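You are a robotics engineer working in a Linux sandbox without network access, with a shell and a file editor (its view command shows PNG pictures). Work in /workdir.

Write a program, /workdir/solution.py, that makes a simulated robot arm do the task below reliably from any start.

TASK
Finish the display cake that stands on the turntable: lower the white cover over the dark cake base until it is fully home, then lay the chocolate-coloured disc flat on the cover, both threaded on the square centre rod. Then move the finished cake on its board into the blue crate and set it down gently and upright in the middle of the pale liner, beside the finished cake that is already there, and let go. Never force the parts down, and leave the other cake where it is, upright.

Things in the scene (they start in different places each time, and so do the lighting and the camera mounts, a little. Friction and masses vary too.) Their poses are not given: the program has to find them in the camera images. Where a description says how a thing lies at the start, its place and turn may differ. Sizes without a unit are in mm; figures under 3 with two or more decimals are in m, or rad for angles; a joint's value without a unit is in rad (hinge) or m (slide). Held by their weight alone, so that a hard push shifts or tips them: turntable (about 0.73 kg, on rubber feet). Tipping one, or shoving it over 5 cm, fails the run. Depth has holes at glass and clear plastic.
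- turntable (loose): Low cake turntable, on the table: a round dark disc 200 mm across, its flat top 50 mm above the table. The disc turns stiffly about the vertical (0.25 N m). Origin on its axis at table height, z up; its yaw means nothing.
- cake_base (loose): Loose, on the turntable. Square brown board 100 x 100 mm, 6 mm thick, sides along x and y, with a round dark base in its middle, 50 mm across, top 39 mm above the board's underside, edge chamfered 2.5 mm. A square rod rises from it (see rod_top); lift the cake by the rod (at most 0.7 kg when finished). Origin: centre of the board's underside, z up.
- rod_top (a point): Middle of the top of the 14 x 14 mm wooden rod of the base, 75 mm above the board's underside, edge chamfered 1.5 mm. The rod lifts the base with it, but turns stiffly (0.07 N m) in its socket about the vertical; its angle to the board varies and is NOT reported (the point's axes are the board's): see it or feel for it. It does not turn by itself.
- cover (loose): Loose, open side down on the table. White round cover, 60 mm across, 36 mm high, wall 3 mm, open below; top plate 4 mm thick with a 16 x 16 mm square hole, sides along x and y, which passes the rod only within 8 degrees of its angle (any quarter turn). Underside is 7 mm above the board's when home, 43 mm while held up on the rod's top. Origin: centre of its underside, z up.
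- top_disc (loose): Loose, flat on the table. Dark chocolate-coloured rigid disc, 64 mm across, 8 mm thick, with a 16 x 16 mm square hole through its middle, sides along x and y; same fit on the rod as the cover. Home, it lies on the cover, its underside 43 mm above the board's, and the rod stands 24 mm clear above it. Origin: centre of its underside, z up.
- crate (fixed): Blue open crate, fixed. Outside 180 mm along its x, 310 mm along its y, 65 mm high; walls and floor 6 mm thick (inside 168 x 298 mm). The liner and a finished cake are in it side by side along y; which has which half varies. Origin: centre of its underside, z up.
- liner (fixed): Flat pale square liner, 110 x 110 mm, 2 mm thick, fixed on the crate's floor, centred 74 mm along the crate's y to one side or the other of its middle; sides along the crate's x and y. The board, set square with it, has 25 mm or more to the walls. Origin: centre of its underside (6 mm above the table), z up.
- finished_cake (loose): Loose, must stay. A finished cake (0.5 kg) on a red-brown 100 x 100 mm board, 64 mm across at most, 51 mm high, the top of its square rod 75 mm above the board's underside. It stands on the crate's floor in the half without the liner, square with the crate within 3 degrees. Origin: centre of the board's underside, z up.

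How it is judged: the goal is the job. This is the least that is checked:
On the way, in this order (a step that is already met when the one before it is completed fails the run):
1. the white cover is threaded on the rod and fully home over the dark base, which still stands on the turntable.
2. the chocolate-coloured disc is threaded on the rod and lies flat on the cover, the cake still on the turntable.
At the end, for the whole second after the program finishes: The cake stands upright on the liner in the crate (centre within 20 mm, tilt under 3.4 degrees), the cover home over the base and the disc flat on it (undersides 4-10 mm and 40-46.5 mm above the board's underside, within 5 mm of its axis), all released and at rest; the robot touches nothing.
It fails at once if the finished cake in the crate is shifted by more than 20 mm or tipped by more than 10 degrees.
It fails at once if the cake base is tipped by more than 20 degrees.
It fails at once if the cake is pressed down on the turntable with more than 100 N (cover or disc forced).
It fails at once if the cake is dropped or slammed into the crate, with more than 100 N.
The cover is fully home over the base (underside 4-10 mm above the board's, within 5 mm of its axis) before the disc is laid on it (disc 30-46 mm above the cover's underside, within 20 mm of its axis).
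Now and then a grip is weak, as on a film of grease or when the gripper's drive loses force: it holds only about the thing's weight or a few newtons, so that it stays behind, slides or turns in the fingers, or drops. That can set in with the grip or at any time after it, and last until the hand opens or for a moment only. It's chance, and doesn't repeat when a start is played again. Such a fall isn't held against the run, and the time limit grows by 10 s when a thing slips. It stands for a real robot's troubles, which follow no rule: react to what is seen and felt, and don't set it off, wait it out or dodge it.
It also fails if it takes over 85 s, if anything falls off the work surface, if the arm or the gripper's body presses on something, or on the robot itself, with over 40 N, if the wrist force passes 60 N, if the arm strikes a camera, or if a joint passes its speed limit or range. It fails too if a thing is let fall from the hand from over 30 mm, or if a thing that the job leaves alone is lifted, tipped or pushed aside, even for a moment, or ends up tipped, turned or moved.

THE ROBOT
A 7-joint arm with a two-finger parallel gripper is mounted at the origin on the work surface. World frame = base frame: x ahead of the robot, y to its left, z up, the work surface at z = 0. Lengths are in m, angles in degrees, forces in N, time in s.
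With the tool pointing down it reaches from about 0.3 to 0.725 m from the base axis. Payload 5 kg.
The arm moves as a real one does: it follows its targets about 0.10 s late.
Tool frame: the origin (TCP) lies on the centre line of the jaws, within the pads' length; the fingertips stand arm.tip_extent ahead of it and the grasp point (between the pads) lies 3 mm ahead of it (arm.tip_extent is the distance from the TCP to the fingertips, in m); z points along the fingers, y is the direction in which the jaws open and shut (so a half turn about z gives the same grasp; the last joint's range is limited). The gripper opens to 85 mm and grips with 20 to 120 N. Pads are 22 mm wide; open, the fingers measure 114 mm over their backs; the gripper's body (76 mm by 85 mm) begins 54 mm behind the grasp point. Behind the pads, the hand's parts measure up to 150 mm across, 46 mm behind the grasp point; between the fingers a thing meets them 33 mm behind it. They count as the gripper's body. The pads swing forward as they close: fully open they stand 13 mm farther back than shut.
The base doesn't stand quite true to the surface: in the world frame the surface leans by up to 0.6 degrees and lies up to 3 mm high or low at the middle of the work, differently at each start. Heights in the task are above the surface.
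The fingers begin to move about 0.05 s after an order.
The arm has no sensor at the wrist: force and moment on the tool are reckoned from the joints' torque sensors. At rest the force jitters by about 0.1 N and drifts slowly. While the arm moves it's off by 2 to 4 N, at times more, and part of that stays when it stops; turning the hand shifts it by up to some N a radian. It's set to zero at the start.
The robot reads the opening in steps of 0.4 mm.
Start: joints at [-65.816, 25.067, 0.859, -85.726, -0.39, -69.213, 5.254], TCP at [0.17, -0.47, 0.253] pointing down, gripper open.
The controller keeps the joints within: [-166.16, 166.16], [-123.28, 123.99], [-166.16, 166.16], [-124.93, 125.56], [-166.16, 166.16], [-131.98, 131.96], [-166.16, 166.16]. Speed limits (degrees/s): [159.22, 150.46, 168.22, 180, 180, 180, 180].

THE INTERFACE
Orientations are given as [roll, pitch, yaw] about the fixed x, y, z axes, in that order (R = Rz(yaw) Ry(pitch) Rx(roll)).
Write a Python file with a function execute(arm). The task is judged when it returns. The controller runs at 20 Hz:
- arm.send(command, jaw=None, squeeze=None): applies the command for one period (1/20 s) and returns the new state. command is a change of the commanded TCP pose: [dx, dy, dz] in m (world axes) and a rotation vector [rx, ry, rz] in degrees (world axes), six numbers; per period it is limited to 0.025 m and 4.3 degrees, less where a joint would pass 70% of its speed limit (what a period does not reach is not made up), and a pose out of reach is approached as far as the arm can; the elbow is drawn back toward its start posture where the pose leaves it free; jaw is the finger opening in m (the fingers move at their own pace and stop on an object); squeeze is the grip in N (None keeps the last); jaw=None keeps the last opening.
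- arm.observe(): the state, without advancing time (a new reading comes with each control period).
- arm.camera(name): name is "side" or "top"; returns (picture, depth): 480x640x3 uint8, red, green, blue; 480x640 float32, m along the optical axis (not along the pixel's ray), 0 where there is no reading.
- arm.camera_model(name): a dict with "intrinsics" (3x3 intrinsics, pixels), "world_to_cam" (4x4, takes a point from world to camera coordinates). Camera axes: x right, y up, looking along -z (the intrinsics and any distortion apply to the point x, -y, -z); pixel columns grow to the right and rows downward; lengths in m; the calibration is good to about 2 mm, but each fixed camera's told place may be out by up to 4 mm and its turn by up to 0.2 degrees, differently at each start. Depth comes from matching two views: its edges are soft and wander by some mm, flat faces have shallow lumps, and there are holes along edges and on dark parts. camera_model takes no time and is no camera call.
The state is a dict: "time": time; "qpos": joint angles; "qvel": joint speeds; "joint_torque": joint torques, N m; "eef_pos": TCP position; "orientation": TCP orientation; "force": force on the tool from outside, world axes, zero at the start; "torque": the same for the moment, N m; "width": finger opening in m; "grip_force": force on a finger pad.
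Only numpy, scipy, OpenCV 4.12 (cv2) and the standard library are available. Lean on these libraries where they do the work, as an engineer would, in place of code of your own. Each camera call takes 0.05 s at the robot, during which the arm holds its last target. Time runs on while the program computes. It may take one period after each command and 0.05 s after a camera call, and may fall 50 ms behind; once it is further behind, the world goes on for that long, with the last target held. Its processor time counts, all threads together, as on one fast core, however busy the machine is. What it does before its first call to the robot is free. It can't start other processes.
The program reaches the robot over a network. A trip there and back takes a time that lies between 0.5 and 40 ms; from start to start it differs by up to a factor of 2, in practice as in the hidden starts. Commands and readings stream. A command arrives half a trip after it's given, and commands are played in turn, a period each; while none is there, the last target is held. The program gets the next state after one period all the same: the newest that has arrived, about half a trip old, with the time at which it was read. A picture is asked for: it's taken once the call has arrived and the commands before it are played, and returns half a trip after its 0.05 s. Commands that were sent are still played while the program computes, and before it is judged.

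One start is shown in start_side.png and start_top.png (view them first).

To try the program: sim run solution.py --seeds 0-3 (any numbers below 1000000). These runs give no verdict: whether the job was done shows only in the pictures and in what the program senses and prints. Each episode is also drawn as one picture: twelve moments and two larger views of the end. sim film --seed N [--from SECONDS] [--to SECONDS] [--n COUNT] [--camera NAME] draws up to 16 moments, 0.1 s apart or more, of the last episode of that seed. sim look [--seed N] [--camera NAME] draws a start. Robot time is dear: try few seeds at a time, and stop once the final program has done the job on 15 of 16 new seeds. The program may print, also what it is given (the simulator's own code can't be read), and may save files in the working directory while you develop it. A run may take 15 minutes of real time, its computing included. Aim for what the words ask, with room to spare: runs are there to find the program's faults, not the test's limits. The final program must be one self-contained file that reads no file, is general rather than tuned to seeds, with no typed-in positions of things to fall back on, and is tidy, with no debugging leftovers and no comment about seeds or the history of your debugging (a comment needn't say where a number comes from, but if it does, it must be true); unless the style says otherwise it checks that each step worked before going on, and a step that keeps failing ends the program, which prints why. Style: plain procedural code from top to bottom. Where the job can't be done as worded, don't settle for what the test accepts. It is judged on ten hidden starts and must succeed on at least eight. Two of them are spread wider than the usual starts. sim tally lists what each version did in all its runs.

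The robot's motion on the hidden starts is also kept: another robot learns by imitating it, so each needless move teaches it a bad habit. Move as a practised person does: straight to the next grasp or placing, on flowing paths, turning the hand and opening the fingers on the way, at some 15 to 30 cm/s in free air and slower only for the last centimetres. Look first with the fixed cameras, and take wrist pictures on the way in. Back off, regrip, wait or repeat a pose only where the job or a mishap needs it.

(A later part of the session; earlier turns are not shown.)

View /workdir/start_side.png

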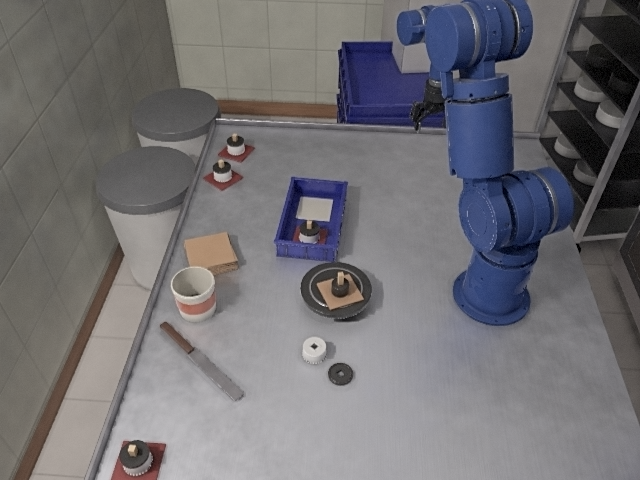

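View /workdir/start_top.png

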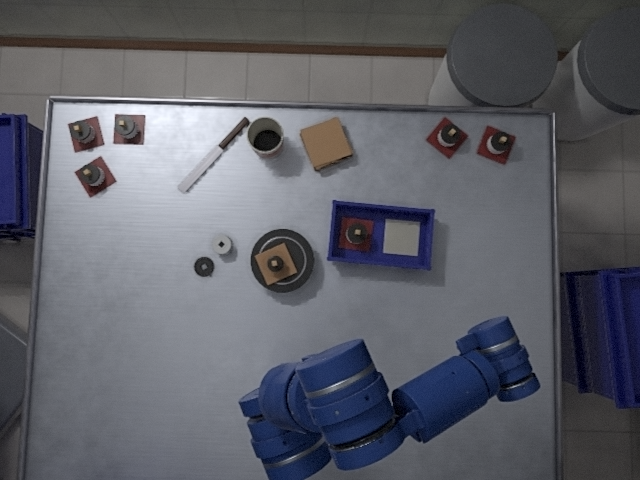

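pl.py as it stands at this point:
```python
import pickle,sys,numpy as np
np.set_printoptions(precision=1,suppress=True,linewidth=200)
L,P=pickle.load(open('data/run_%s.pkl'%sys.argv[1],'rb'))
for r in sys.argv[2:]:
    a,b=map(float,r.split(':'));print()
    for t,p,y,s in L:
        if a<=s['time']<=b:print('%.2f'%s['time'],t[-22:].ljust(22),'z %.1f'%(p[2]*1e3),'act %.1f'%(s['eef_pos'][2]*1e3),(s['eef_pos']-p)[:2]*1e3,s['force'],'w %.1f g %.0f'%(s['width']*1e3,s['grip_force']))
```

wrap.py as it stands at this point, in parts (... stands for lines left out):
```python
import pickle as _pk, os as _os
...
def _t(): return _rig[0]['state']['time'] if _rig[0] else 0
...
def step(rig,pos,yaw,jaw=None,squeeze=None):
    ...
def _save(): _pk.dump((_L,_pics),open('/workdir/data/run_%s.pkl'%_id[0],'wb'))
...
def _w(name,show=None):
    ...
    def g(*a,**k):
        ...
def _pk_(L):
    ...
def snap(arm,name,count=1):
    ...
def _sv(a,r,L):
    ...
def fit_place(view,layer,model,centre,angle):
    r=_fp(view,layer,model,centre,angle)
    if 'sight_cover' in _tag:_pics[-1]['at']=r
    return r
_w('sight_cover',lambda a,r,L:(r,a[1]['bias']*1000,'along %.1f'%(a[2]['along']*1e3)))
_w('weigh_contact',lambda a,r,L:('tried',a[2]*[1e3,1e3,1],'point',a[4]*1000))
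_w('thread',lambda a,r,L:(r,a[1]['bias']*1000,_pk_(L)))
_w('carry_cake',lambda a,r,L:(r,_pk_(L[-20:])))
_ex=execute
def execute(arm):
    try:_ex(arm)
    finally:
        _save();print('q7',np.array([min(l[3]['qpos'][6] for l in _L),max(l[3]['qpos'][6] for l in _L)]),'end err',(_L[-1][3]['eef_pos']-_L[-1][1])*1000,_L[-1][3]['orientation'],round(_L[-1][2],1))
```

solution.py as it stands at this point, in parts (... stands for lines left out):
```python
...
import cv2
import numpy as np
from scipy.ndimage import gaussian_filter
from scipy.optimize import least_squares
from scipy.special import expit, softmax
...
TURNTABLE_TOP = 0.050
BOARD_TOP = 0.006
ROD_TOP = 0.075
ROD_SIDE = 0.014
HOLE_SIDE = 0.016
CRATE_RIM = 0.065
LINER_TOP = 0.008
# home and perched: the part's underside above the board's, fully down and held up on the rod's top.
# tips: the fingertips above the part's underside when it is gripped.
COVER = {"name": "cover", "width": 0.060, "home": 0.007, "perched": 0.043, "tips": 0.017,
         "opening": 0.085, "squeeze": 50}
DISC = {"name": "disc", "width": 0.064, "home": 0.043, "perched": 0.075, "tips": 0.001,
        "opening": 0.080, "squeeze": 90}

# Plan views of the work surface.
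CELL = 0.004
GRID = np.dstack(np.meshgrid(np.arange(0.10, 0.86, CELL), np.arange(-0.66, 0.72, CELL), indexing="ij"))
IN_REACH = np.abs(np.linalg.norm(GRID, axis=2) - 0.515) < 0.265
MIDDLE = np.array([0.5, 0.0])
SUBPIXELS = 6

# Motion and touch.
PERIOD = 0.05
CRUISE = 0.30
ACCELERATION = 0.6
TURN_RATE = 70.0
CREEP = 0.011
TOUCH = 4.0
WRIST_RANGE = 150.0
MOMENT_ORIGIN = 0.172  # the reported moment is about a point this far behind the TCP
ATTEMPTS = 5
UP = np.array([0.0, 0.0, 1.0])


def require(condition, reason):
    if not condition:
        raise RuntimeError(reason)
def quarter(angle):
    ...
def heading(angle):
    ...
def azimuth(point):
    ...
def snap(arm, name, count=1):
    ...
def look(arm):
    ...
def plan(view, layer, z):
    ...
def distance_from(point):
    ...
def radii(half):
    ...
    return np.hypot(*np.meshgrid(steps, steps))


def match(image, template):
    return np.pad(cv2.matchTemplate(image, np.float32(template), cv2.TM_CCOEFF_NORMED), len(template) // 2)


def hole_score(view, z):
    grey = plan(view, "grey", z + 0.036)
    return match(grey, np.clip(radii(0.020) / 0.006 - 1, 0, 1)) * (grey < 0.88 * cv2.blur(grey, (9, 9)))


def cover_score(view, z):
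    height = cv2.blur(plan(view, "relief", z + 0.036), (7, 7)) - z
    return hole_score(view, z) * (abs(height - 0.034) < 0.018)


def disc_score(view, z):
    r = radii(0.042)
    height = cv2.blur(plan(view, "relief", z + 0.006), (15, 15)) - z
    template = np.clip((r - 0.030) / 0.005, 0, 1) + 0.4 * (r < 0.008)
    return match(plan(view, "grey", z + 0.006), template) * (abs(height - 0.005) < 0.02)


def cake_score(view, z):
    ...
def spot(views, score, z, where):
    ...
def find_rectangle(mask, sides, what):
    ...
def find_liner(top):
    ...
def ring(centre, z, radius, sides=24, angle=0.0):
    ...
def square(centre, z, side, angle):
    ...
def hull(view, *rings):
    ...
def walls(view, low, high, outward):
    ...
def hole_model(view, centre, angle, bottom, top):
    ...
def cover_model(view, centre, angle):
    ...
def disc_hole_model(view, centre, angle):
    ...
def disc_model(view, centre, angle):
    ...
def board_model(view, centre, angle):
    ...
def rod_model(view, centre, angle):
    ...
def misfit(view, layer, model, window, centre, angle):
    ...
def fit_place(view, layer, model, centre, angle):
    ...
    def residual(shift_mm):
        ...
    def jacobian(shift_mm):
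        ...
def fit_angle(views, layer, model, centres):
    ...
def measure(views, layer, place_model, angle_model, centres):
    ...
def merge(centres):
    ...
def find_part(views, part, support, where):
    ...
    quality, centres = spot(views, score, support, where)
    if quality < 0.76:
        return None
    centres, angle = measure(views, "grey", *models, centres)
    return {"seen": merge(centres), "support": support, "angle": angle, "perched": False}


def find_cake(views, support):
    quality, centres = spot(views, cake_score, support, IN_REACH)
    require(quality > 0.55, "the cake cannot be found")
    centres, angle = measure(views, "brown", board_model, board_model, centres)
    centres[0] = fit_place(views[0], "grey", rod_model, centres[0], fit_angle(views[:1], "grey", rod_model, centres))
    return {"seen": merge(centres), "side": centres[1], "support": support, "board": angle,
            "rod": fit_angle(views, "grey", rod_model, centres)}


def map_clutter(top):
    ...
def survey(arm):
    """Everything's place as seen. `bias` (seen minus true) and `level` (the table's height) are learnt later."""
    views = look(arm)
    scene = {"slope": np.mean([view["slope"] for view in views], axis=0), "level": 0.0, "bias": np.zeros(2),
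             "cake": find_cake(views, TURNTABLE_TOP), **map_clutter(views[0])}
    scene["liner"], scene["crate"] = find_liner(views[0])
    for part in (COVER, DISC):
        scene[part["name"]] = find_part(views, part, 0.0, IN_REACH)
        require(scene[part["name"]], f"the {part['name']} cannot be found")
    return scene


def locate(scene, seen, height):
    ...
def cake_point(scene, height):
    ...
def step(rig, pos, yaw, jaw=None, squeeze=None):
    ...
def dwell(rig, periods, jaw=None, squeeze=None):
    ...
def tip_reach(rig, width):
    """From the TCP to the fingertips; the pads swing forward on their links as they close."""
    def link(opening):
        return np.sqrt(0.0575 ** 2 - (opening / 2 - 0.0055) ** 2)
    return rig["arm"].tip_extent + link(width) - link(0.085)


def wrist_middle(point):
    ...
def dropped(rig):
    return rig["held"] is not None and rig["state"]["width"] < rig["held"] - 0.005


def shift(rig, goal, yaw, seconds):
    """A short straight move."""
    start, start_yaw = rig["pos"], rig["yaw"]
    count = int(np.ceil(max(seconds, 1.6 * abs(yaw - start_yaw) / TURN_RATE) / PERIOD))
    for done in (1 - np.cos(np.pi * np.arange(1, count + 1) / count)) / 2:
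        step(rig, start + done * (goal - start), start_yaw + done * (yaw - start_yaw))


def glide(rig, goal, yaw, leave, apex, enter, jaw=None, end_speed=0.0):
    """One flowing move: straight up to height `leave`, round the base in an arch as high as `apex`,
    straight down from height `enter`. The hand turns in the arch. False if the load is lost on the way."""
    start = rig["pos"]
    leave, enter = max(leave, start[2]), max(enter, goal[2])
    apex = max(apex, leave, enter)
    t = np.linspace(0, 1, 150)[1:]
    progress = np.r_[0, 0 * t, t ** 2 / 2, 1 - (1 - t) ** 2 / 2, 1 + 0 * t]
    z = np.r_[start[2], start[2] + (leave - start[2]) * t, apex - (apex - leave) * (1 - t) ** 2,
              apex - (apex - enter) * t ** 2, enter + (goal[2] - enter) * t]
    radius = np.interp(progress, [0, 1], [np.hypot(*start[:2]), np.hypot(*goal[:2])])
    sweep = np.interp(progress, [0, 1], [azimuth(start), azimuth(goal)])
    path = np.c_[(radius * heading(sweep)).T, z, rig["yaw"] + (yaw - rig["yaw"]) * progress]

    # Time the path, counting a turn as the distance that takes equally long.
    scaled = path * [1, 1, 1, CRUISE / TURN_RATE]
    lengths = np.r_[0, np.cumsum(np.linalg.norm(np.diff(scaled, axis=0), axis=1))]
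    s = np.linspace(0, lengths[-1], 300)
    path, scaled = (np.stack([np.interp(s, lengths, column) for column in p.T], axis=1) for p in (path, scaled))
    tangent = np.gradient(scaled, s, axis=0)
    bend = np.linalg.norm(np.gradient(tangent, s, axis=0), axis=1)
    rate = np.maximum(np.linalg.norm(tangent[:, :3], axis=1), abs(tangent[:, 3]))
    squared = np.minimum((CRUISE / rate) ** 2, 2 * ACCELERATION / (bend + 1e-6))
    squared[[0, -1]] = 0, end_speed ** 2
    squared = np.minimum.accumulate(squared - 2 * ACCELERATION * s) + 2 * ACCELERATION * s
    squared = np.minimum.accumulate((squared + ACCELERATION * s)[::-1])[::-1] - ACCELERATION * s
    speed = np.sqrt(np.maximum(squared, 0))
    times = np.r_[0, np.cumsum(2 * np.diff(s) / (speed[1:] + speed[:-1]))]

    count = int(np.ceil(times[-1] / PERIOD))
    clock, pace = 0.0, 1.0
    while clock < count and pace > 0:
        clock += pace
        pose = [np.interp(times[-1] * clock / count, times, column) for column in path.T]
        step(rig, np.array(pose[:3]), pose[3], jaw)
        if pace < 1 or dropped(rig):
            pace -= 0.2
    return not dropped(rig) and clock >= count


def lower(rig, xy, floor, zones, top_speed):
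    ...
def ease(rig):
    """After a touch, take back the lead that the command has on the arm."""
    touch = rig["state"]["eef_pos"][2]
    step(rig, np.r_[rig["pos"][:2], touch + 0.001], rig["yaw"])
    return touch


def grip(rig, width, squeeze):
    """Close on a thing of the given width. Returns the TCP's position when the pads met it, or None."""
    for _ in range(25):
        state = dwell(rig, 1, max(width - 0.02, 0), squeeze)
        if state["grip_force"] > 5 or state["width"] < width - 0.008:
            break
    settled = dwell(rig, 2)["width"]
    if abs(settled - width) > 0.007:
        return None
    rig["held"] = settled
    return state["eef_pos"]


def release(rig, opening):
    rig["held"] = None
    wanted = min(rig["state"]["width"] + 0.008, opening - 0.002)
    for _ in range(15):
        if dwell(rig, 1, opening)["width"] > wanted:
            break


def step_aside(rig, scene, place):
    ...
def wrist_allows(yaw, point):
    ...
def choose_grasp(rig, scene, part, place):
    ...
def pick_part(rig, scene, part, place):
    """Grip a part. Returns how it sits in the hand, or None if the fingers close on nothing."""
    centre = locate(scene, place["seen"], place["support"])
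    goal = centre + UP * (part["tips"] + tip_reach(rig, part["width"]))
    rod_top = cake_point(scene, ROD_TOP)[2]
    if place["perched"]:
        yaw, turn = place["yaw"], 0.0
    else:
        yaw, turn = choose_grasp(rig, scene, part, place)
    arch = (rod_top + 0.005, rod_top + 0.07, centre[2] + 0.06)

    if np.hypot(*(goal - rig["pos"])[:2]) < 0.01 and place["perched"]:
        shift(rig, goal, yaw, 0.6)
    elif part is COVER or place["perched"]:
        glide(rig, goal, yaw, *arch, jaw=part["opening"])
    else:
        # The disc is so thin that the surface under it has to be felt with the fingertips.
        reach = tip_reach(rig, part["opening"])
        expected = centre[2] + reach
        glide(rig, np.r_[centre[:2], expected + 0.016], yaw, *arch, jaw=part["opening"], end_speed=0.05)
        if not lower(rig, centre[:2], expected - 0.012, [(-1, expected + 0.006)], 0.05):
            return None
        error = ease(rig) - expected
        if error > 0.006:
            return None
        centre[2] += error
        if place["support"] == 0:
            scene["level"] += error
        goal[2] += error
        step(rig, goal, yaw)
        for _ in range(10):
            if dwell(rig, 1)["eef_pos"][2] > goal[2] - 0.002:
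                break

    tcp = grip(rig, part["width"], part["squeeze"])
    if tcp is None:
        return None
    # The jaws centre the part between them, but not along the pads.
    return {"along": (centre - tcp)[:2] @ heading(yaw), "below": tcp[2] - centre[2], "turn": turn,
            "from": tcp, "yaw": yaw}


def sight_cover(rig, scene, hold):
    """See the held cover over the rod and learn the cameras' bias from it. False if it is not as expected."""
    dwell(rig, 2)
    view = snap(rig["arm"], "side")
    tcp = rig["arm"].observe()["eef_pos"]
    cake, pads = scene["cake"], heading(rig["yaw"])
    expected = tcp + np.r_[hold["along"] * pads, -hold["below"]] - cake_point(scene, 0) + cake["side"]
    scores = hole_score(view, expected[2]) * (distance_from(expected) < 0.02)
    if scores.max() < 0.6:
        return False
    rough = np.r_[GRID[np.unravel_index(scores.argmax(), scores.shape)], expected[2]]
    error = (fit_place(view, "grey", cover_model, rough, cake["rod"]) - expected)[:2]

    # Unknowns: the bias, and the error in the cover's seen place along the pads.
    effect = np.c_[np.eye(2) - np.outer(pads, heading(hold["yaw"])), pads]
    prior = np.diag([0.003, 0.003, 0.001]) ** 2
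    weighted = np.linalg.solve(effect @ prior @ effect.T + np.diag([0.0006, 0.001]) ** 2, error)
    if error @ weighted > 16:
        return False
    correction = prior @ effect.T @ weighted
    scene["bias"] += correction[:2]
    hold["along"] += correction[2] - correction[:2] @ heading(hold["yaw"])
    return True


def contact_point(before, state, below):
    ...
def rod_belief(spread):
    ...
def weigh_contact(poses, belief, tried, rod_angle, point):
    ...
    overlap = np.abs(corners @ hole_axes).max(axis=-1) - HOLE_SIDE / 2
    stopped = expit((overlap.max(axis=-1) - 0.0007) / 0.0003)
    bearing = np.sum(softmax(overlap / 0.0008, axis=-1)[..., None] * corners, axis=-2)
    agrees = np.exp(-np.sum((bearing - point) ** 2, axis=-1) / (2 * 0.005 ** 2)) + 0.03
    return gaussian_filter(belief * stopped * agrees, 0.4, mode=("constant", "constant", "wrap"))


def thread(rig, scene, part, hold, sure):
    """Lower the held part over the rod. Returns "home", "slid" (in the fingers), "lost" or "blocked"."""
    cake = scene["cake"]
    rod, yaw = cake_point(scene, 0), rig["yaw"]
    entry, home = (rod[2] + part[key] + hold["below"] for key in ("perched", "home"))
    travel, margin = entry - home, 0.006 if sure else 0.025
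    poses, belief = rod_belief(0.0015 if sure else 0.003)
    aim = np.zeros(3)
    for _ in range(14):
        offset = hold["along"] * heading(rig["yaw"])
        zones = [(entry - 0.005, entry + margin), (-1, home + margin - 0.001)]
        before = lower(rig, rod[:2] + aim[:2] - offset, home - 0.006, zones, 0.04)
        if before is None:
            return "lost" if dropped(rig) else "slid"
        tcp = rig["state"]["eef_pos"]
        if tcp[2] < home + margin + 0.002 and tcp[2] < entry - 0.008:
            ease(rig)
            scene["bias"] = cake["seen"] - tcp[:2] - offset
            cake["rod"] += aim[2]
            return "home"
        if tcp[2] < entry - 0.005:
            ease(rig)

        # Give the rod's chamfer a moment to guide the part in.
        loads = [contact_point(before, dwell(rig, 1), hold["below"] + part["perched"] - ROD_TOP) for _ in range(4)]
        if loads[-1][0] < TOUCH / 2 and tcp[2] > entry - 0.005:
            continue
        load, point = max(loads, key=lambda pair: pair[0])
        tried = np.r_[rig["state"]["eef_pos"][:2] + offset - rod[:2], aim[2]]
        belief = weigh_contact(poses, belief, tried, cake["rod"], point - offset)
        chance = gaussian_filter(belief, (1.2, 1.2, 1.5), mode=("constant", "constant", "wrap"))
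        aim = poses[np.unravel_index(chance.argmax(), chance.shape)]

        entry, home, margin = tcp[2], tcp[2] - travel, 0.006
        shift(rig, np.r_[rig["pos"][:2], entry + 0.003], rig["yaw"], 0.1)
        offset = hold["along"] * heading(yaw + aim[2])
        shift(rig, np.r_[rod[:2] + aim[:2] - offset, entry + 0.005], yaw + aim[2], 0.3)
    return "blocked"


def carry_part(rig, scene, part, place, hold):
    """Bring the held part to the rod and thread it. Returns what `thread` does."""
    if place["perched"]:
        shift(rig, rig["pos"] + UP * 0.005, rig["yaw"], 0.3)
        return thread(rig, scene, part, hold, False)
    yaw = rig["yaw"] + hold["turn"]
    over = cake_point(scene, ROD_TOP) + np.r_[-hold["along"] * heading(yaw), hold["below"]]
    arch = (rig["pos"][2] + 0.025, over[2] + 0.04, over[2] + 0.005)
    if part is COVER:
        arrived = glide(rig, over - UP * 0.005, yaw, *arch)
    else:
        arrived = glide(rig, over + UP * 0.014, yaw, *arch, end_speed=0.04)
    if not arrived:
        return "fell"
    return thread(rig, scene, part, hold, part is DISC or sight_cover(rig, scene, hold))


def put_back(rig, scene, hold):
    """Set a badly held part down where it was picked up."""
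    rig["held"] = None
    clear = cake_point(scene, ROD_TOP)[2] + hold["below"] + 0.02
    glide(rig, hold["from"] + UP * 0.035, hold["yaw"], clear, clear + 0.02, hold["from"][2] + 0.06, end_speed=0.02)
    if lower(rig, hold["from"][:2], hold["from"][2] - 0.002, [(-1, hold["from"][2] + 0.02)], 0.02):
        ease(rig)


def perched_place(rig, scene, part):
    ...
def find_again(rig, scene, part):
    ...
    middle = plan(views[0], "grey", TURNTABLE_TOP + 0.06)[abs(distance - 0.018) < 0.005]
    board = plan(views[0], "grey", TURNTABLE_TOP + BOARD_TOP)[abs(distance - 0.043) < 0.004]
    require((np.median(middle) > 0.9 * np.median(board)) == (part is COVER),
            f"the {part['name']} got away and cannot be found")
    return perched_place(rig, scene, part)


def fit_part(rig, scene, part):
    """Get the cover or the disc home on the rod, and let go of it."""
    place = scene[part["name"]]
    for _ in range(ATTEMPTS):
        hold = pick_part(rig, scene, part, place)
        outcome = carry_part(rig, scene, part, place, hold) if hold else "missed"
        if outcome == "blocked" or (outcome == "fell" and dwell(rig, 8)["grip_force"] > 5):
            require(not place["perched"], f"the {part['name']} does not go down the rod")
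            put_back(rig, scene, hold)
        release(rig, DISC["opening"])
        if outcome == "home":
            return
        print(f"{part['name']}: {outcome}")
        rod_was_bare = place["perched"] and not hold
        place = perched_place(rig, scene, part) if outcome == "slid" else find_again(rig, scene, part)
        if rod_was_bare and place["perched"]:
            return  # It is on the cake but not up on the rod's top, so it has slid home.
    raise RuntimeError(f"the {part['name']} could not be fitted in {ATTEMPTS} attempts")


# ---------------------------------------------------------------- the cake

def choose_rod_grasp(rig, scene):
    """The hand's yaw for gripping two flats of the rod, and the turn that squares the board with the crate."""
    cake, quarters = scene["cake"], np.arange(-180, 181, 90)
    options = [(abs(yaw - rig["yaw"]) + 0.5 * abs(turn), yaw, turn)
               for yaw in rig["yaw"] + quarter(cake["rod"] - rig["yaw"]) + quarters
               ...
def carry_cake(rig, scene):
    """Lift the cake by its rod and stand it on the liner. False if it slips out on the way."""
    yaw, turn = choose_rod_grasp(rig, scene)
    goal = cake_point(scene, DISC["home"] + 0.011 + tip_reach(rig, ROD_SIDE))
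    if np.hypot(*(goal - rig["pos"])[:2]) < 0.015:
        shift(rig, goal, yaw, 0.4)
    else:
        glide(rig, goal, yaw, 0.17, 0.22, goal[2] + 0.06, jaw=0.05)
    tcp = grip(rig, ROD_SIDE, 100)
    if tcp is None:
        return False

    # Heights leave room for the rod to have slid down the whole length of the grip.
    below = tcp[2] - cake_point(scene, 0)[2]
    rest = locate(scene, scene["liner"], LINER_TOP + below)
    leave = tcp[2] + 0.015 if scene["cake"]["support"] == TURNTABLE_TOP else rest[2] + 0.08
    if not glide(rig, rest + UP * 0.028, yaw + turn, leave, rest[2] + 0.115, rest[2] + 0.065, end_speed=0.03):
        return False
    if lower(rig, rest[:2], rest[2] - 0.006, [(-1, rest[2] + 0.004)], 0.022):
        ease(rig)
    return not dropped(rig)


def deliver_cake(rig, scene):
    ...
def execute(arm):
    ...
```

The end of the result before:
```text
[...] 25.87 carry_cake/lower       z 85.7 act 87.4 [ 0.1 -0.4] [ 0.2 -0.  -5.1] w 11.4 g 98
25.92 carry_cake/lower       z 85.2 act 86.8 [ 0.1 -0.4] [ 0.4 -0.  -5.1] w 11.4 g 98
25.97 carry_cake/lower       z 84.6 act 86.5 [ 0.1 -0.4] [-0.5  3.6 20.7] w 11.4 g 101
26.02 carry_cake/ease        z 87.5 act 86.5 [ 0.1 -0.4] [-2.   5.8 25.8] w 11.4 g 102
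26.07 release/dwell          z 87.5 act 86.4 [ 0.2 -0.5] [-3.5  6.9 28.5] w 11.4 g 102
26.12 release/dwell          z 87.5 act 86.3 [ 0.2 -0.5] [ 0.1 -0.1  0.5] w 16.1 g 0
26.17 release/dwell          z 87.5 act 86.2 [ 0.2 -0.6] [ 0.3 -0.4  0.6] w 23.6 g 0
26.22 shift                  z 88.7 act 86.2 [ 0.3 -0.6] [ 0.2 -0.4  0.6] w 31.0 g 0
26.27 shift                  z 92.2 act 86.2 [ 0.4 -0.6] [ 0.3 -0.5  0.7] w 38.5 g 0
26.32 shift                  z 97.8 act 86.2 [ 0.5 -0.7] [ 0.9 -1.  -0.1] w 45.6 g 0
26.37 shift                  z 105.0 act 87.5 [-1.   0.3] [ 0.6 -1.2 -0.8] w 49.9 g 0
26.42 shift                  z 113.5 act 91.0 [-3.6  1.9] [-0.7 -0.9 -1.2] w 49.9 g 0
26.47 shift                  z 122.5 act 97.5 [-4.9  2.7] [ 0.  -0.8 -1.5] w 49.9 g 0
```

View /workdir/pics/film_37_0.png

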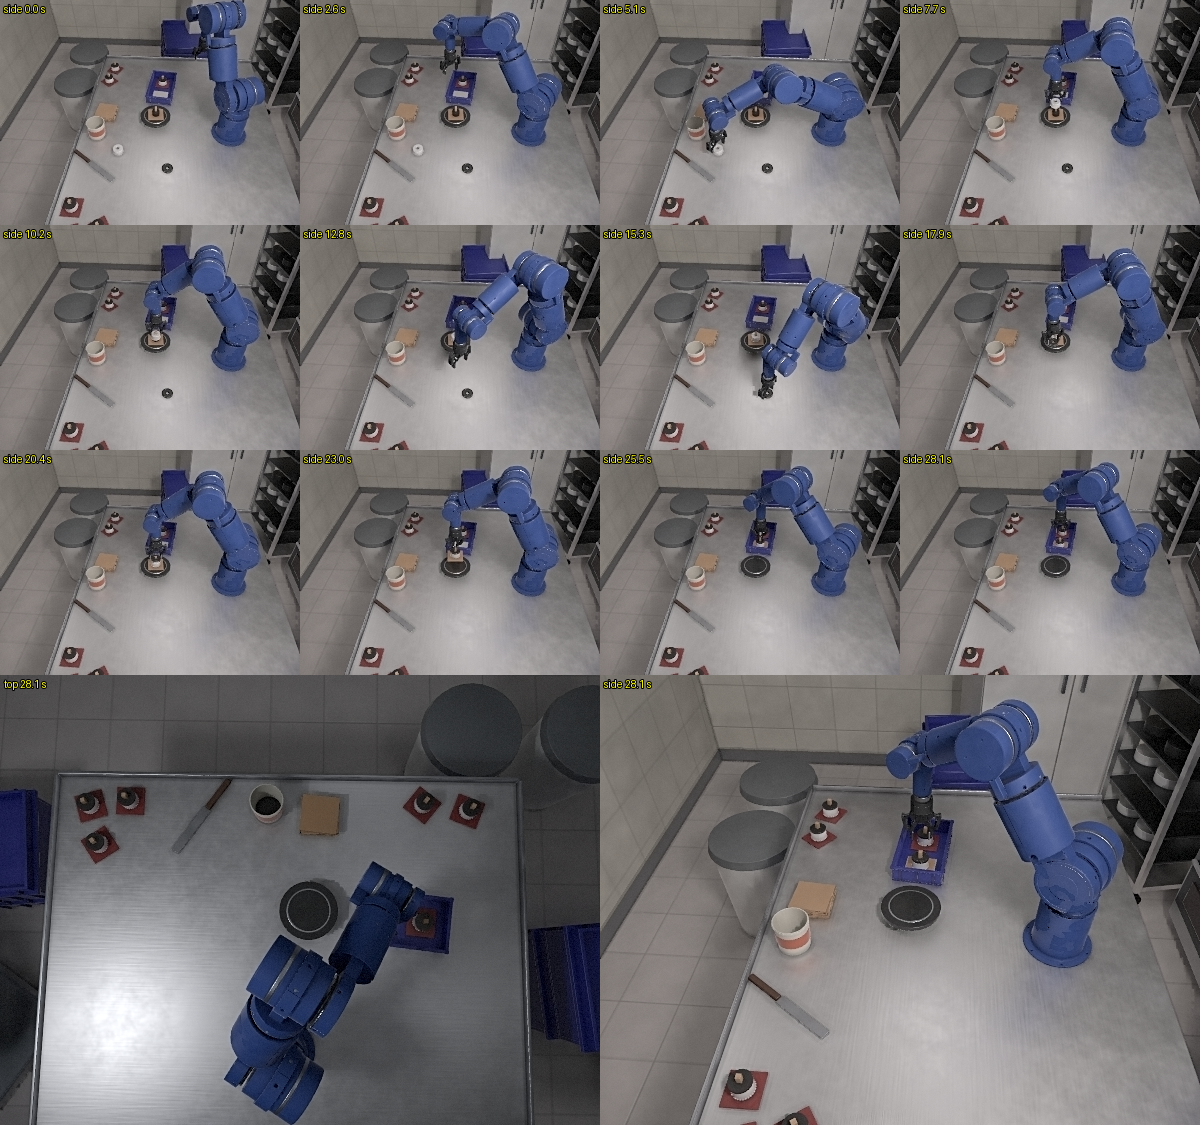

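```bash
cd /workdir; cat > ed.py <<'E'
s=open('solution.py').read()
def rep(a,b,n=1):
    global s
    assert s.count(a)>=1,a
    assert n==0 or s.count(a)==n,(s.count(a),a)
    s=s.replace(a,b)
def between(a,b,new):
    global s
    i=s.index(a);j=s.index(b,i);s=s[:i]+new+s[j:]
def save(): open('solution.py','w').write(s)
E
python3 - <<'E'
import ed
from ed import rep,between,save
rep('''"tips": 0.017,
         "opening": 0.085, "squeeze": 50}''','''"tips": 0.022,
         "opening": 0.085, "squeeze": 45}''')
rep('''"tips": 0.001,
        "opening": 0.080, "squeeze": 90}''','''"tips": 0.0018,
        "opening": 0.080, "squeeze": 80}''')
rep('CREEP = 0.011','CREEP = 0.009')
rep('TOUCH = 4.0\n','TOUCH = 4.0\nHARD_STOP = 10.0\nLIGHT_GRIP = 20\n')
rep('link(width) - link(0.085)','link(width) - link(0.0)')
rep('rig["held"] - 0.005','rig["held"] - 0.008')
rep('''jaw=None, end_speed=0.0):''','''jaw=None, squeeze=None, end_speed=0.0):''')
rep('''    straight down from height `enter`. The hand turns in the arch. False if the load is lost on the way."""''','''    straight down from height `enter`. The hand turns in the arch. `squeeze` is applied only after
    lift-off, as squeezing drives the pads forward. False if the load is lost on the way."""''')
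rep('''        step(rig, np.array(pose[:3]), pose[3], jaw)
''','''        lifted = rig["state"]["eef_pos"][2] > start[2] + 0.004
        step(rig, np.array(pose[:3]), pose[3], jaw, squeeze if lifted else None)
''')
between('def grip(','def release(','''def grip(rig, width, squeeze):
    """Close on a thing of the given width. Returns the TCP's position when the pads met it, or None."""
    for _ in range(25):
        state = dwell(rig, 1, max(width - 0.02, 0), squeeze)
        if state["width"] < width - 0.008 or (state["grip_force"] > 5 and state["width"] < width + 0.007):
            break
    if abs(dwell(rig, 1)["width"] - width) > 0.007:
        return None
    rig["held"] = width
    return state["eef_pos"]


''')
between('    arch = (rod_top + 0.005','def sight_cover','''    arch = (rod_top + 0.005, rod_top + 0.06, centre[2] + 0.05)

    error = 0.0
    if np.hypot(*(goal - rig["pos"])[:2]) < 0.01 and place["perched"]:
        shift(rig, goal, yaw, 0.6)
    elif part is COVER or place["perched"]:
        glide(rig, goal, yaw, *arch, jaw=part["opening"])
    else:
        # The disc is so thin that the surface under it has to be felt with the fingertips.
        expected = centre[2] + tip_reach(rig, part["opening"])
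        glide(rig, np.r_[centre[:2], expected + 0.014], yaw, *arch, jaw=part["opening"], end_speed=0.05)
        if not lower(rig, centre[:2], expected - 0.012, [(-1, expected + 0.0055)], 0.05):
            return None
        error = rig["state"]["eef_pos"][2] - expected
        goal[2] += error
        for extra in (0.002, 0.002, 0, 0, 0, 0, 0, 0, 0, 0):
            if step(rig, goal + UP * extra, yaw)["eef_pos"][2] > goal[2] - 0.0025 and not extra:
                break

    tcp = grip(rig, part["width"], LIGHT_GRIP)
    if tcp is None:
        return None
    if place["support"] == 0:
        scene["level"] += error
    # The jaws centre the part between them, but not along the pads.
    return {"along": (centre - tcp)[:2] @ heading(yaw), "below": tcp[2] - centre[2] - error, "turn": turn,
            "from": tcp, "yaw": yaw}


''')
between('def thread(','def put_back','''def thread(rig, scene, part, hold, sure):
    """Lower the held part over the rod. Returns "home", "slid" (in the fingers), "lost" or "blocked"."""
    cake = scene["cake"]
    rod, yaw = cake_point(scene, 0), rig["yaw"]
    entry = rod[2] + part["perched"] + hold["below"]
    travel, margin = part["perched"] - part["home"], 0.004 if sure else 0.015
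    poses, belief = rod_belief(0.0015 if sure else 0.003)
    aim, free = np.zeros(3), None
    for _ in range(16):
        offset = hold["along"] * heading(rig["yaw"])
        home = entry - travel
        zones = [(min(entry - 0.0045, rig["pos"][2] - 0.0045), entry + margin), (-1, home + margin)]
        before = lower(rig, rod[:2] + aim[:2] - offset, home - 0.007, zones, 0.04)
        if before is None:
            return "lost" if dropped(rig) else "slid"
        height = ease(rig)
        if height < home + margin + 0.003:
            scene["bias"] = cake["seen"] - rig["state"]["eef_pos"][:2] - offset
            cake["rod"] += aim[2]
            return "home"

        # The rod's chamfer may yet guide the part in.
        free = free or before
        dwell(rig, 2)
        load, point = contact_point(free, rig["state"], hold["below"] + part["perched"] - ROD_TOP)
        if load < HARD_STOP:
            continue

        tried = np.r_[rig["state"]["eef_pos"][:2] + offset - rod[:2], aim[2]]
        belief = weigh_contact(poses, belief, tried, cake["rod"], point - offset)
        chance = gaussian_filter(belief, (1.2, 1.2, 1.5), mode=("constant", "constant", "wrap"))
        aim = poses[np.unravel_index(chance.argmax(), chance.shape)]
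        entry, margin, free = height, 0.004, None
        shift(rig, np.r_[rig["pos"][:2], entry + 0.004], rig["yaw"], 0.1)
        offset = hold["along"] * heading(yaw + aim[2])
        shift(rig, np.r_[rod[:2] + aim[:2] - offset, entry + 0.005], yaw + aim[2], 0.3)
    return "blocked"


def carry_part(rig, scene, part, place, hold):
    """Bring the held part to the rod and thread it. Returns what `thread` does, or "fell"."""
    if place["perched"]:
        shift(rig, rig["pos"] + UP * 0.008, rig["yaw"], 0.4)
        dwell(rig, 2, squeeze=part["squeeze"])
        return thread(rig, scene, part, hold, False)
    yaw = rig["yaw"] + hold["turn"]
    over = cake_point(scene, ROD_TOP) + np.r_[-hold["along"] * heading(yaw), hold["below"]]
    arch = (rig["pos"][2] + 0.025, over[2] + 0.04, over[2] + 0.005)
    light_reach = tip_reach(rig, rig["state"]["width"])
    height, end_speed = (-0.008, 0.0) if part is COVER else (0.014, 0.04)
    if not glide(rig, over + UP * height, yaw, *arch, squeeze=part["squeeze"], end_speed=end_speed):
        return "fell"
    hold["below"] += tip_reach(rig, rig["state"]["width"]) - light_reach
    return thread(rig, scene, part, hold, part is DISC or sight_cover(rig, scene, hold))


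''')
rep('''def find_cake(views, support):''','''def base_shade(view, centre):
    """The brightness of the picture where the cake base's wall faces the camera."""
    towards = azimuth(view["eye"] - centre)
    x, y, z = np.array([np.r_[centre[:2] + 0.025 * heading(towards + angle), centre[2] + height]
                        for angle in (-30, -15, 0, 15, 30) for height in (0.016, 0.02, 0.024)]).T
    cols, rows, scale = view["matrix"] @ [x, y, z, np.ones_like(x)]
    return np.median(view["grey"][np.int32(rows / scale + 0.5), np.int32(cols / scale + 0.5)])


def find_cake(views, support):''')
rep('''"cake": find_cake(views, TURNTABLE_TOP), **map_clutter(views[0])}
''','''"cake": find_cake(views, TURNTABLE_TOP), **map_clutter(views[0])}
    scene["bare_base"] = base_shade(views[1], scene["cake"]["side"])
''')
rep('''        if outcome == "home":
            return
''','''        if outcome == "home":
            if part is DISC or base_shade(snap(rig["arm"], "side"), scene["cake"]["side"]) > 1.3 * scene["bare_base"]:
                return
            outcome = "slid"
''')
rep('tcp = grip(rig, ROD_SIDE, 100)','tcp = grip(rig, ROD_SIDE, 80)')
rep('rest + UP * 0.028,','rest + UP * 0.022,')
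rep('end_speed=0.03):','end_speed=0.02):')
rep('[(-1, rest[2] + 0.004)], 0.022)','[(-1, rest[2] + 0.003)], 0.015)')
rep('hold["from"][2] + 0.02)], 0.02)','hold["from"][2] + 0.005)], 0.015)')
save()
E
sed -i "s/^_ex=execute/_w('base_shade',lambda a,r,L:r)\n_w('contact_point',lambda a,r,L:(round(r[0]),r[1]*1000))\n_ex=execute/" wrap.py
cat solution.py wrap.py > dev.py; sim run dev.py --seeds 1-4 | sed "s/array//g; s/'//g"
```

```text
seed 1: ran (27.72 s, 0.76 s of it while the program computed)
  peaks (forces smoothed over 0.04 s; joint_speed as a share of its limit): {wrist_N: 31.88, joint_speed: 0.27}
  printed:
      0.0 base_shade 45.160004
      0.0 survey (465_16, ([-5.3, -0.3]))
      5.9 pick_part (along -0.9 below 40.0 yaw -60 turn -45 level 0.0 w 59.0, dFz 12 dFxy 2)
      8.6 sight_cover (True, ([-2.5,  0.6]), along 0.9)
     11.6 lower (touch, z 98.0, zones, ([  137.4, -1000. ,   101.4]), xyerr, ([ 0.1, -0.4]))
     11.7 thread (home, ([-2.6,  1.1]), dFz 33 dFxy 4)
     11.8 base_shade 169.865
     15.1 lower (touch, z 9.4, zones, ([-1000. ,    15.6]), xyerr, ([ 0.1, -0.3]))
     15.8 pick_part (along -0.1 below 17.8 yaw -115 turn 10 level -0.7 w 62.5, dFz 25 dFxy 6)
     20.3 lower (touch, z 111.4, zones, ([  146.5, -1000. ,   114.5]), xyerr, ([ 0.2, -0.3]))
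     20.4 thread (home, ([-2.8,  1.4]), dFz 5 dFxy 3)
     25.6 lower (touch, z 81.0, zones, ([-1000. ,    84.9]), xyerr, ([ 0.5, -0. ]))
     25.7 carry_cake (True, dFz 20 dFxy 3)
    The finished cake stands on the liner.
    q7 [  5.3 142.7] end err [-1.2 -2.7 -5.3] [179.9  -0.6 -93.8] -93.6
seed 2: ran (28.68 s, 0.78 s of it while the program computed)
  peaks (forces smoothed over 0.04 s; joint_speed as a share of its limit): {wrist_N: 20.21, joint_speed: 0.32}
  printed:
      0.0 base_shade 44.412502
      0.0 survey (611_11, ([4.5, 5.1]))
      5.8 pick_part (along -0.2 below 39.9 yaw -95 turn 16 level 0.0 w 59.0, dFz 16 dFxy 3)
      8.1 sight_cover (True, ([2.4, 0.6]), along 0.2)
     11.1 lower (touch, z 97.9, zones, ([  137.5, -1000. ,   101.5]), xyerr, ([ 0.1, -0.3]))
     11.1 thread (home, ([2.3, 1. ]), dFz 18 dFxy 2)
     11.3 base_shade 178.153
     14.8 lower (touch, z 12.7, zones, ([-1000.,    18.]), xyerr, ([-0.2, -1. ]))
     15.5 pick_part (along -0.3 below 17.8 yaw -75 turn -3 level 0.2 w 62.5, dFz 24 dFxy 4)
     20.5 lower (touch, z 111.7, zones, ([  148.1, -1000. ,   116.1]), xyerr, ([ 0.1, -0.2]))
     20.6 thread (home, ([2.1, 1.2]), dFz 18 dFxy 4)
     26.6 lower (touch, z 80.1, zones, ([-1000. ,    83.8]), xyerr, ([ 0. , -0.3]))
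     26.6 carry_cake (True, dFz 23 dFxy 2)
    The finished cake stands on the liner.
    q7 [-23.4 126.6] end err [-2.3 -2.8 -5.2] [179.6   0.1 -13.9] -13.7
seed 3: ran (29.05 s, 0.62 s of it while the program computed)
  peaks (forces smoothed over 0.04 s; joint_speed as a share of its limit): {wrist_N: 26.98, joint_speed: 0.31}
  printed:
      0.0 base_shade 50.6405
      0.0 survey (453_120, ([11.7, -2.5]))
      5.4 pick_part (along -0.8 below 39.9 yaw -50 turn -37 level 0.0 w 59.0, dFz 12 dFxy 4)
      7.5 sight_cover (False, ([0., 0.]), along -0.8)
     12.3 lower (touch, z 96.7, zones, ([  147.3, -1000. ,   111.3]), xyerr, ([ 0.1, -0.3]))
     12.4 thread (home, ([-0.1,  0.3]), dFz 30 dFxy 4)
     12.5 base_shade 173.865
     15.6 lower (touch, z 9.3, zones, ([-1000. ,    15.5]), xyerr, ([ 0.2, -0.3]))
     16.3 pick_part (along -0.2 below 17.7 yaw -105 turn 17 level -0.7 w 62.5, dFz 25 dFxy 7)
     20.6 lower (touch, z 109.8, zones, ([  145.9, -1000. ,   113.9]), xyerr, ([ 0.1, -0.3]))
     20.6 thread (home, ([-0.2,  0.7]), dFz 25 dFxy 3)
     26.9 lower (touch, z 83.7, zones, ([-1000. ,    90.3]), xyerr, ([-0. , -0.5]))
     27.0 carry_cake (True, dFz 17 dFxy 4)
    The finished cake stands on the liner.
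    q7 [  5.3 141. ] end err [-0.8 -1.2 -6.4] [179.9  -0.1 -59.3] -59.1
seed 4: ran (34.96 s, 1.02 s of it while the program computed)
  peaks (forces smoothed over 0.04 s; joint_speed as a share of its limit): {wrist_N: 25.24, joint_speed: 0.23}
  printed:
      0.0 base_shade 19.6175
      0.0 survey (521_103, ([-2.9, -1.4]))
      5.9 pick_part (along -0.8 below 40.3 yaw -90 turn -8 level 0.0 w 59.0, dFz 13 dFxy 3)
      8.2 sight_cover (False, ([0., 0.]), along -0.8)
     10.4 lower (touch, z 133.1, zones, ([  148.2, -1000. ,   112.2]), xyerr, ([ 0.1, -0.3]))
     10.5 contact_point (2, ([16.6, 26.7]))
     13.4 lower (touch, z 97.6, zones, ([  148.2, -1000. ,   112.2]), xyerr, ([ 0.1, -0.1]))
     13.5 thread (home, ([-0.2,  0.1]), dFz 25 dFxy 3)
     13.6 base_shade 53.196003
     16.4 lower (touch, z 12.5, zones, ([-1000. ,    15.7]), xyerr, ([-0.9, -1.1]))
     17.1 pick_part (along -0.3 below 17.9 yaw -70 turn -30 level 2.3 w 62.5, dFz 30 dFxy 4)
     22.1 lower (none, z 107.6, zones, ([  149.6, -1000. ,   117.6]), xyerr, ([ 0.1, -0.4]))
     22.1 thread (slid, ([-0.2,  0.1]), dFz 4 dFxy 2)
    disc: slid
     23.2 pick_part None
    disc: missed
     32.9 lower (touch, z 87.2, zones, ([-1000. ,    90.7]), xyerr, ([ 0.1, -0.3]))
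     32.9 carry_cake (True, dFz 18 dFxy 6)
    The finished cake stands on the liner.
    q7 [  5.3 140.2] end err [ 0.1 -0.  -6.4] [-180.     0.  -140.7] -140.7
seed 1 drawn, picture: /workdir/pics/film_41_1.png
seed 2 drawn, picture: /workdir/pics/film_41_2.png
seed 3 drawn, picture: /workdir/pics/film_41_3.png
seed 4 drawn, picture: /workdir/pics/film_41_4.png
4 run
```

```bash
cd /workdir; cat > hv.py <<'E'
import pickle,sys,glob,os,numpy as np,cv2
rows=[]
for f in sys.argv[1:]:
    L,P=pickle.load(open('data/run_%s.pkl'%f,'rb'))
    s=[l for l in L if 'sight' in l[0]][-1][3];r=[]
    for v in P[2:4]:
        u=v['matrix']@np.r_[s['eef_pos']-[0,0,.035],1];u=(u[:2]/u[2]).astype(int)
        im=cv2.resize(v['colour'][u[1]-28:u[1]+36,u[0]-24:u[0]+24,::-1],None,fx=8,fy=8,interpolation=0)
        if 'at' in v:
            q=v['matrix']@np.r_[v['at']+[0,0,.036],1];q=(q[:2]/q[2]-u+[24.5,28.5])*8;cv2.circle(im,q.astype(int),3,(0,0,255),-1)
        r.append(im)
    rows.append(np.vstack(r))
cv2.imwrite('pics/a.png',np.hstack(rows))
E
python3 hv.py 465_16 611_11 453_120 521_103; python3 pl.py 521_103 21.3:22.3
```

View /workdir/pics/a.png

```text

21.30 thread/lower           z 113.9 act 115.5 [ 0.2 -0.3] [-0.5  2.   0.3] w 62.5 g 21
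21.35 thread/lower           z 113.4 act 115.0 [ 0.1 -0.3] [-0.5  2.1  0.2] w 62.5 g 21
21.40 thread/lower           z 113.0 act 114.5 [ 0.1 -0.3] [-0.5  2.1  0. ] w 62.5 g 21
21.45 thread/lower           z 112.5 act 113.9 [ 0.1 -0.3] [-0.4  2.3  0.2] w 62.5 g 21
21.50 thread/lower           z 112.1 act 113.5 [ 0.1 -0.3] [-0.5  2.5  2.9] w 62.5 g 20
21.55 thread/lower           z 111.6 act 113.1 [ 0.2 -0.3] [-0.8  2.5  3.1] w 62.9 g 21
21.60 thread/lower           z 111.2 act 112.7 [ 0.2 -0.3] [-0.7  2.6  3.3] w 62.9 g 21
21.65 thread/lower           z 110.7 act 112.3 [ 0.2 -0.3] [-0.6  2.8  3.5] w 62.9 g 21
21.70 thread/lower           z 110.3 act 111.8 [ 0.2 -0.3] [-0.3  2.7  3.7] w 62.9 g 21
21.75 thread/lower           z 109.8 act 111.4 [ 0.2 -0.3] [-0.2  2.7  3.8] w 62.9 g 21
21.80 thread/lower           z 109.4 act 110.9 [ 0.2 -0.3] [0.  2.7 3.9] w 62.9 g 21
21.85 thread/lower           z 108.9 act 110.4 [ 0.2 -0.3] [-0.1  2.8  3.8] w 62.9 g 21
21.90 thread/lower           z 108.5 act 109.9 [ 0.2 -0.3] [0.1 2.6 3.9] w 62.9 g 21
21.95 thread/lower           z 108.0 act 109.5 [ 0.1 -0.3] [-0.   2.5  3.8] w 62.9 g 21
22.00 thread/lower           z 107.6 act 109.0 [ 0.1 -0.3] [0.5 2.7 3.7] w 62.9 g 21
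22.05 thread/lower           z 107.1 act 108.6 [ 0.1 -0.3] [0.7 3.  3.8] w 62.9 g 21
22.10 thread/lower           z 106.7 act 108.1 [ 0.1 -0.3] [0.5 2.7 3.8] w 62.9 g 21
22.15 thread/lower           z 106.2 act 107.6 [ 0.1 -0.4] [0.6 2.6 3.6] w 62.9 g 21
22.20 release/dwell          z 106.2 act 107.2 [ 0.1 -0.3] [0.7 2.7 3.8] w 62.9 g 21
22.25 release/dwell          z 106.2 act 106.8 [-0.1 -0.3] [0.4 3.1 1.9] w 67.6 g 0
22.30 release/dwell          z 106.2 act 106.5 [-0.3 -0.3] [0.4 3.1 1.5] w 74.3 g 0
```

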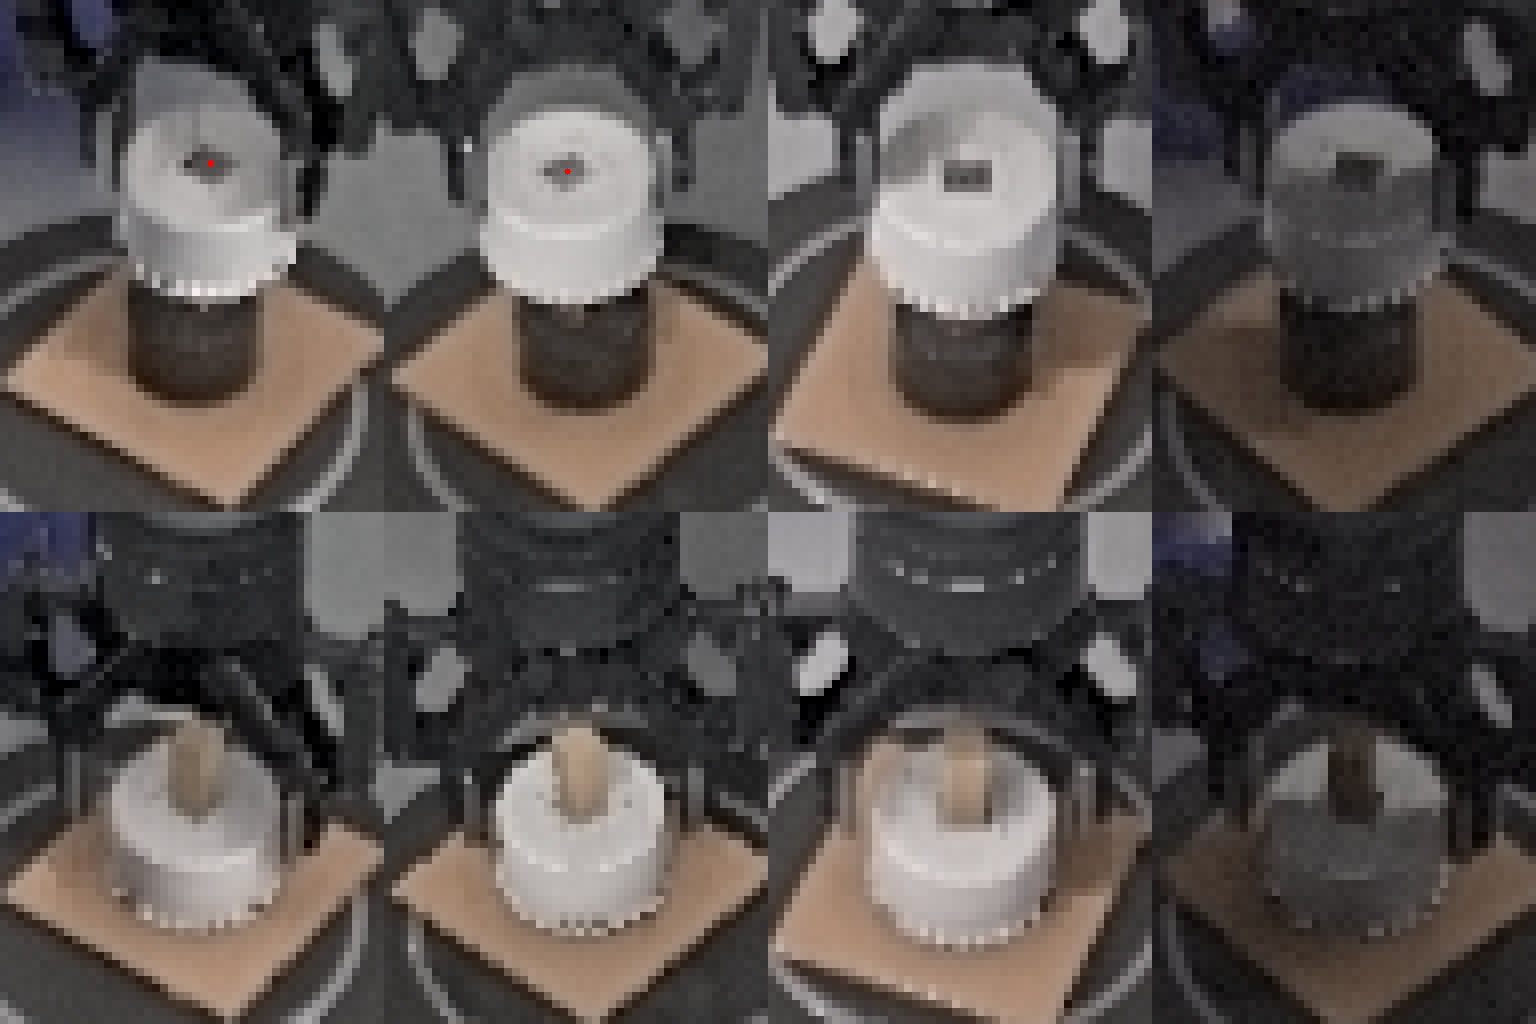

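```bash
cd /workdir; python3 pl.py 521_103 16.9:20 | awk 'NR%4==0'; python3 - <<'E'
import ed
from ed import rep,between,save
between('def hole_score','def disc_score','''def hole_score(view, z, layer="grey"):
    image = plan(view, layer, z + 0.036)
    return match(image, np.clip(radii(0.020) / 0.006 - 1, 0, 1)) * (image < 0.88 * cv2.blur(image, (9, 9)))


def cover_score(view, z):
    height = cv2.blur(plan(view, "relief", z + 0.036), (7, 7)) - z
    return hole_score(view, z) * (abs(height - 0.034) < 0.018)


''')
rep('''    scores = hole_score(view, expected[2]) * (distance_from(expected) < 0.02)
    if scores.max() < 0.6:''','''    view["unshaded"] = view["grey"] / (cv2.morphologyEx(view["grey"], cv2.MORPH_CLOSE, np.ones((7, 7))) + 1)
    scores = hole_score(view, expected[2], "unshaded") * (distance_from(expected) < 0.02)
    if scores.max() < 0.5:''')
rep('fit_place(view, "grey", cover_model, rough','fit_place(view, "unshaded", cover_model, rough')
between('def base_shade','def find_cake','''def shade(view, centre, radius, heights):
    """The picture's brightness on the camera's side of a cylinder about a cake's axis."""
    towards = azimuth(view["eye"] - centre)
    points = np.array([np.r_[centre[:2] + radius * heading(towards + angle), centre[2] + height, 1]
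                       for angle in (-30, -15, 0, 15, 30) for height in heights])
    cols, rows, scale = view["matrix"] @ points.T
    return np.median(view["grey"][np.int32(rows / scale + 0.5), np.int32(cols / scale + 0.5)])


''')
rep('''    scene["bare_base"] = base_shade(views[1], scene["cake"]["side"])
''','''    scene["bare_base"] = shade(views[1], scene["cake"]["side"], *BASE_WALL)
''')
rep('''
# Plan views''','''# Radius and heights of surfaces whose brightness shows whether the next part covers them.
BASE_WALL = (0.025, (0.016, 0.020, 0.024))
COVER_TOP = (0.022, (0.041, 0.043, 0.045))

# Plan views''')
between('def fit_part','# ---------------------------------------------------------------- the cake','''def looks_home(view, scene, part):
    """Whether the white cover now hides the dark base, or the dark disc the white cover."""
    centre = scene["cake"]["side"]
    wall = shade(view, centre, *BASE_WALL)
    return wall > 1.3 * scene["bare_base"] if part is COVER else shade(view, centre, *COVER_TOP) < 0.6 * wall


def fit_part(rig, scene, part):
    """Get the cover or the disc home on the rod, and let go of it."""
    place = scene[part["name"]]
    for _ in range(ATTEMPTS):
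        hold = pick_part(rig, scene, part, place)
        outcome = carry_part(rig, scene, part, place, hold) if hold else "missed"
        if outcome == "blocked" or (outcome == "fell" and dwell(rig, 8)["grip_force"] > 5):
            require(not place["perched"], f"the {part['name']} does not go down the rod")
            put_back(rig, scene, hold)
        release(rig, DISC["opening"])
        if outcome == "home" and part is DISC:
            return  # Gripping the bare rod above it, which comes next, confirms this.
        if outcome in ("home", "slid", "lost") and looks_home(snap(rig["arm"], "side"), scene, part):
            return
        print(f"The {part['name']} is not home yet ({outcome}).")
        rod_was_bare = place["perched"] and not hold
        place = perched_place(rig, scene, part) if outcome in ("home", "slid") else find_again(rig, scene, part)
        if rod_was_bare and place["perched"]:
            return  # It is on the cake but not up on the rod's top, so it has slid home.
    raise RuntimeError(f"the {part['name']} could not be fitted in {ATTEMPTS} attempts")


''')
save()
E
sed -i "s/_w('base_shade',lambda a,r,L:r)/_w('looks_home',lambda a,r,L:(r,round(a[1]['bare_base']),round(shade(a[0],a[1]['cake']['side'],*BASE_WALL)),round(shade(a[0],a[1]['cake']['side'],*COVER_TOP))))/" wrap.py
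cat > t8.py <<'E'
import pickle,sys
from solution import *
np.set_printoptions(precision=2,suppress=True)
for f,a in zip(['465_16','611_11','453_120','521_103'],[57,42,4,78]):
    L,P=pickle.load(open('data/run_%s.pkl'%f,'rb'));v=P[2]
    s=[l for l in L if 'sight' in l[0]][-1][3];e=s['eef_pos']-[0,0,.04]
    v['grey']=cv2.cvtColor(v['colour'].astype(np.float32),cv2.COLOR_RGB2GRAY)
    v["u"] = v["grey"] / (cv2.morphologyEx(v["grey"], cv2.MORPH_CLOSE, np.ones((7, 7))) + 1)
    for l in('grey','u'):
        sc=hole_score(v,e[2],l)*(distance_from(e)<.025);r=np.r_[GRID[np.unravel_index(sc.argmax(),sc.shape)],e[2]]
        print(f,l,sc.max(),(r-e)*1000,(fit_place(v,l,cover_model,r,a)-e)*1000)
E
python3 t8.py
```

```text
17.00 pick_part/dwell        z 19.3 act 19.3 [ 0.  -0.3] [-0.   0.1 -0.2] w 68.8 g 0
17.20 glide                  z 22.3 act 19.9 [ 0.1 -0.2] [ 0.1  0.4 -1.1] w 62.5 g 22
17.40 glide                  z 46.0 act 29.6 [-1.4 -1.1] [ 1.5  0.6 -1.9] w 60.1 g 86
17.60 glide                  z 93.2 act 66.6 [-0.4  2.1] [ 1.5  1.5 -1. ] w 59.7 g 86
17.80 glide                  z 148.7 act 121.7 [-1.3 17.9] [ 1.4  1.8 -0.3] w 59.7 g 86
18.00 glide                  z 181.4 act 173.3 [ 5.4 35.2] [ 1.3  2.  -0.6] w 59.7 g 86
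18.20 glide                  z 184.7 act 191.6 [ 5.4 27.3] [ 0.3 -0.9 -0.2] w 59.7 g 86
18.40 glide                  z 181.9 act 189.6 [ 5.2 20.7] [ 1.1  0.6 -0.6] w 59.7 g 86
18.60 glide                  z 175.4 act 184.1 [ 5.  14.8] [ 0.7  0.9 -0.9] w 59.7 g 86
18.80 glide                  z 164.2 act 172.5 [2.1 5.2] [ 0.3  2.  -0.5] w 59.7 g 86
19.00 thread/lower           z 155.0 act 164.4 [ 1.3 -0.2] [0.5 1.5 0.3] w 59.7 g 86
19.20 thread/lower           z 149.8 act 154.0 [ 0.5 -1.7] [ 0.7  1.8 -1.1] w 59.7 g 86
19.40 thread/lower           z 148.0 act 149.5 [-0.2 -1.3] [ 0.6  2.  -0.6] w 59.7 g 86
19.60 thread/lower           z 146.2 act 148.2 [ 0.2 -0. ] [ 0.9  2.3 -0.5] w 59.7 g 86
19.80 thread/lower           z 144.4 act 145.9 [ 0.  -0.5] [ 0.5  2.4 -0.4] w 59.7 g 86
20.00 thread/lower           z 142.6 act 143.8 [-0.  -0.3] [ 0.5  2.7 -0.4] w 59.7 g 86
465_16 grey 0.7205682 [-0.28 -0.92  0.  ] [-3.03 -1.6   0.  ]
465_16 u 0.8756423 [-0.28 -0.92  0.  ] [-3.12 -1.89  0.  ]
611_11 grey 0.89754725 [4.46 4.18 0.  ] [3.87 1.9  0.  ]
611_11 u 0.9204684 [4.46 4.18 0.  ] [3.69 1.8  0.  ]
453_120 grey 0.5767313 [-1.01  5.37  0.  ] [1.11 3.29 0.  ]
453_120 u 0.7090324 [-1.01  5.37  0.  ] [1.27 3.38 0.  ]
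521_103 grey 0.5264086 [-0.79  2.02  0.  ] [-1.92  2.15  0.  ]
521_103 u 0.7841321 [-0.79  2.02  0.  ] [-1.17  2.12  0.  ]
```

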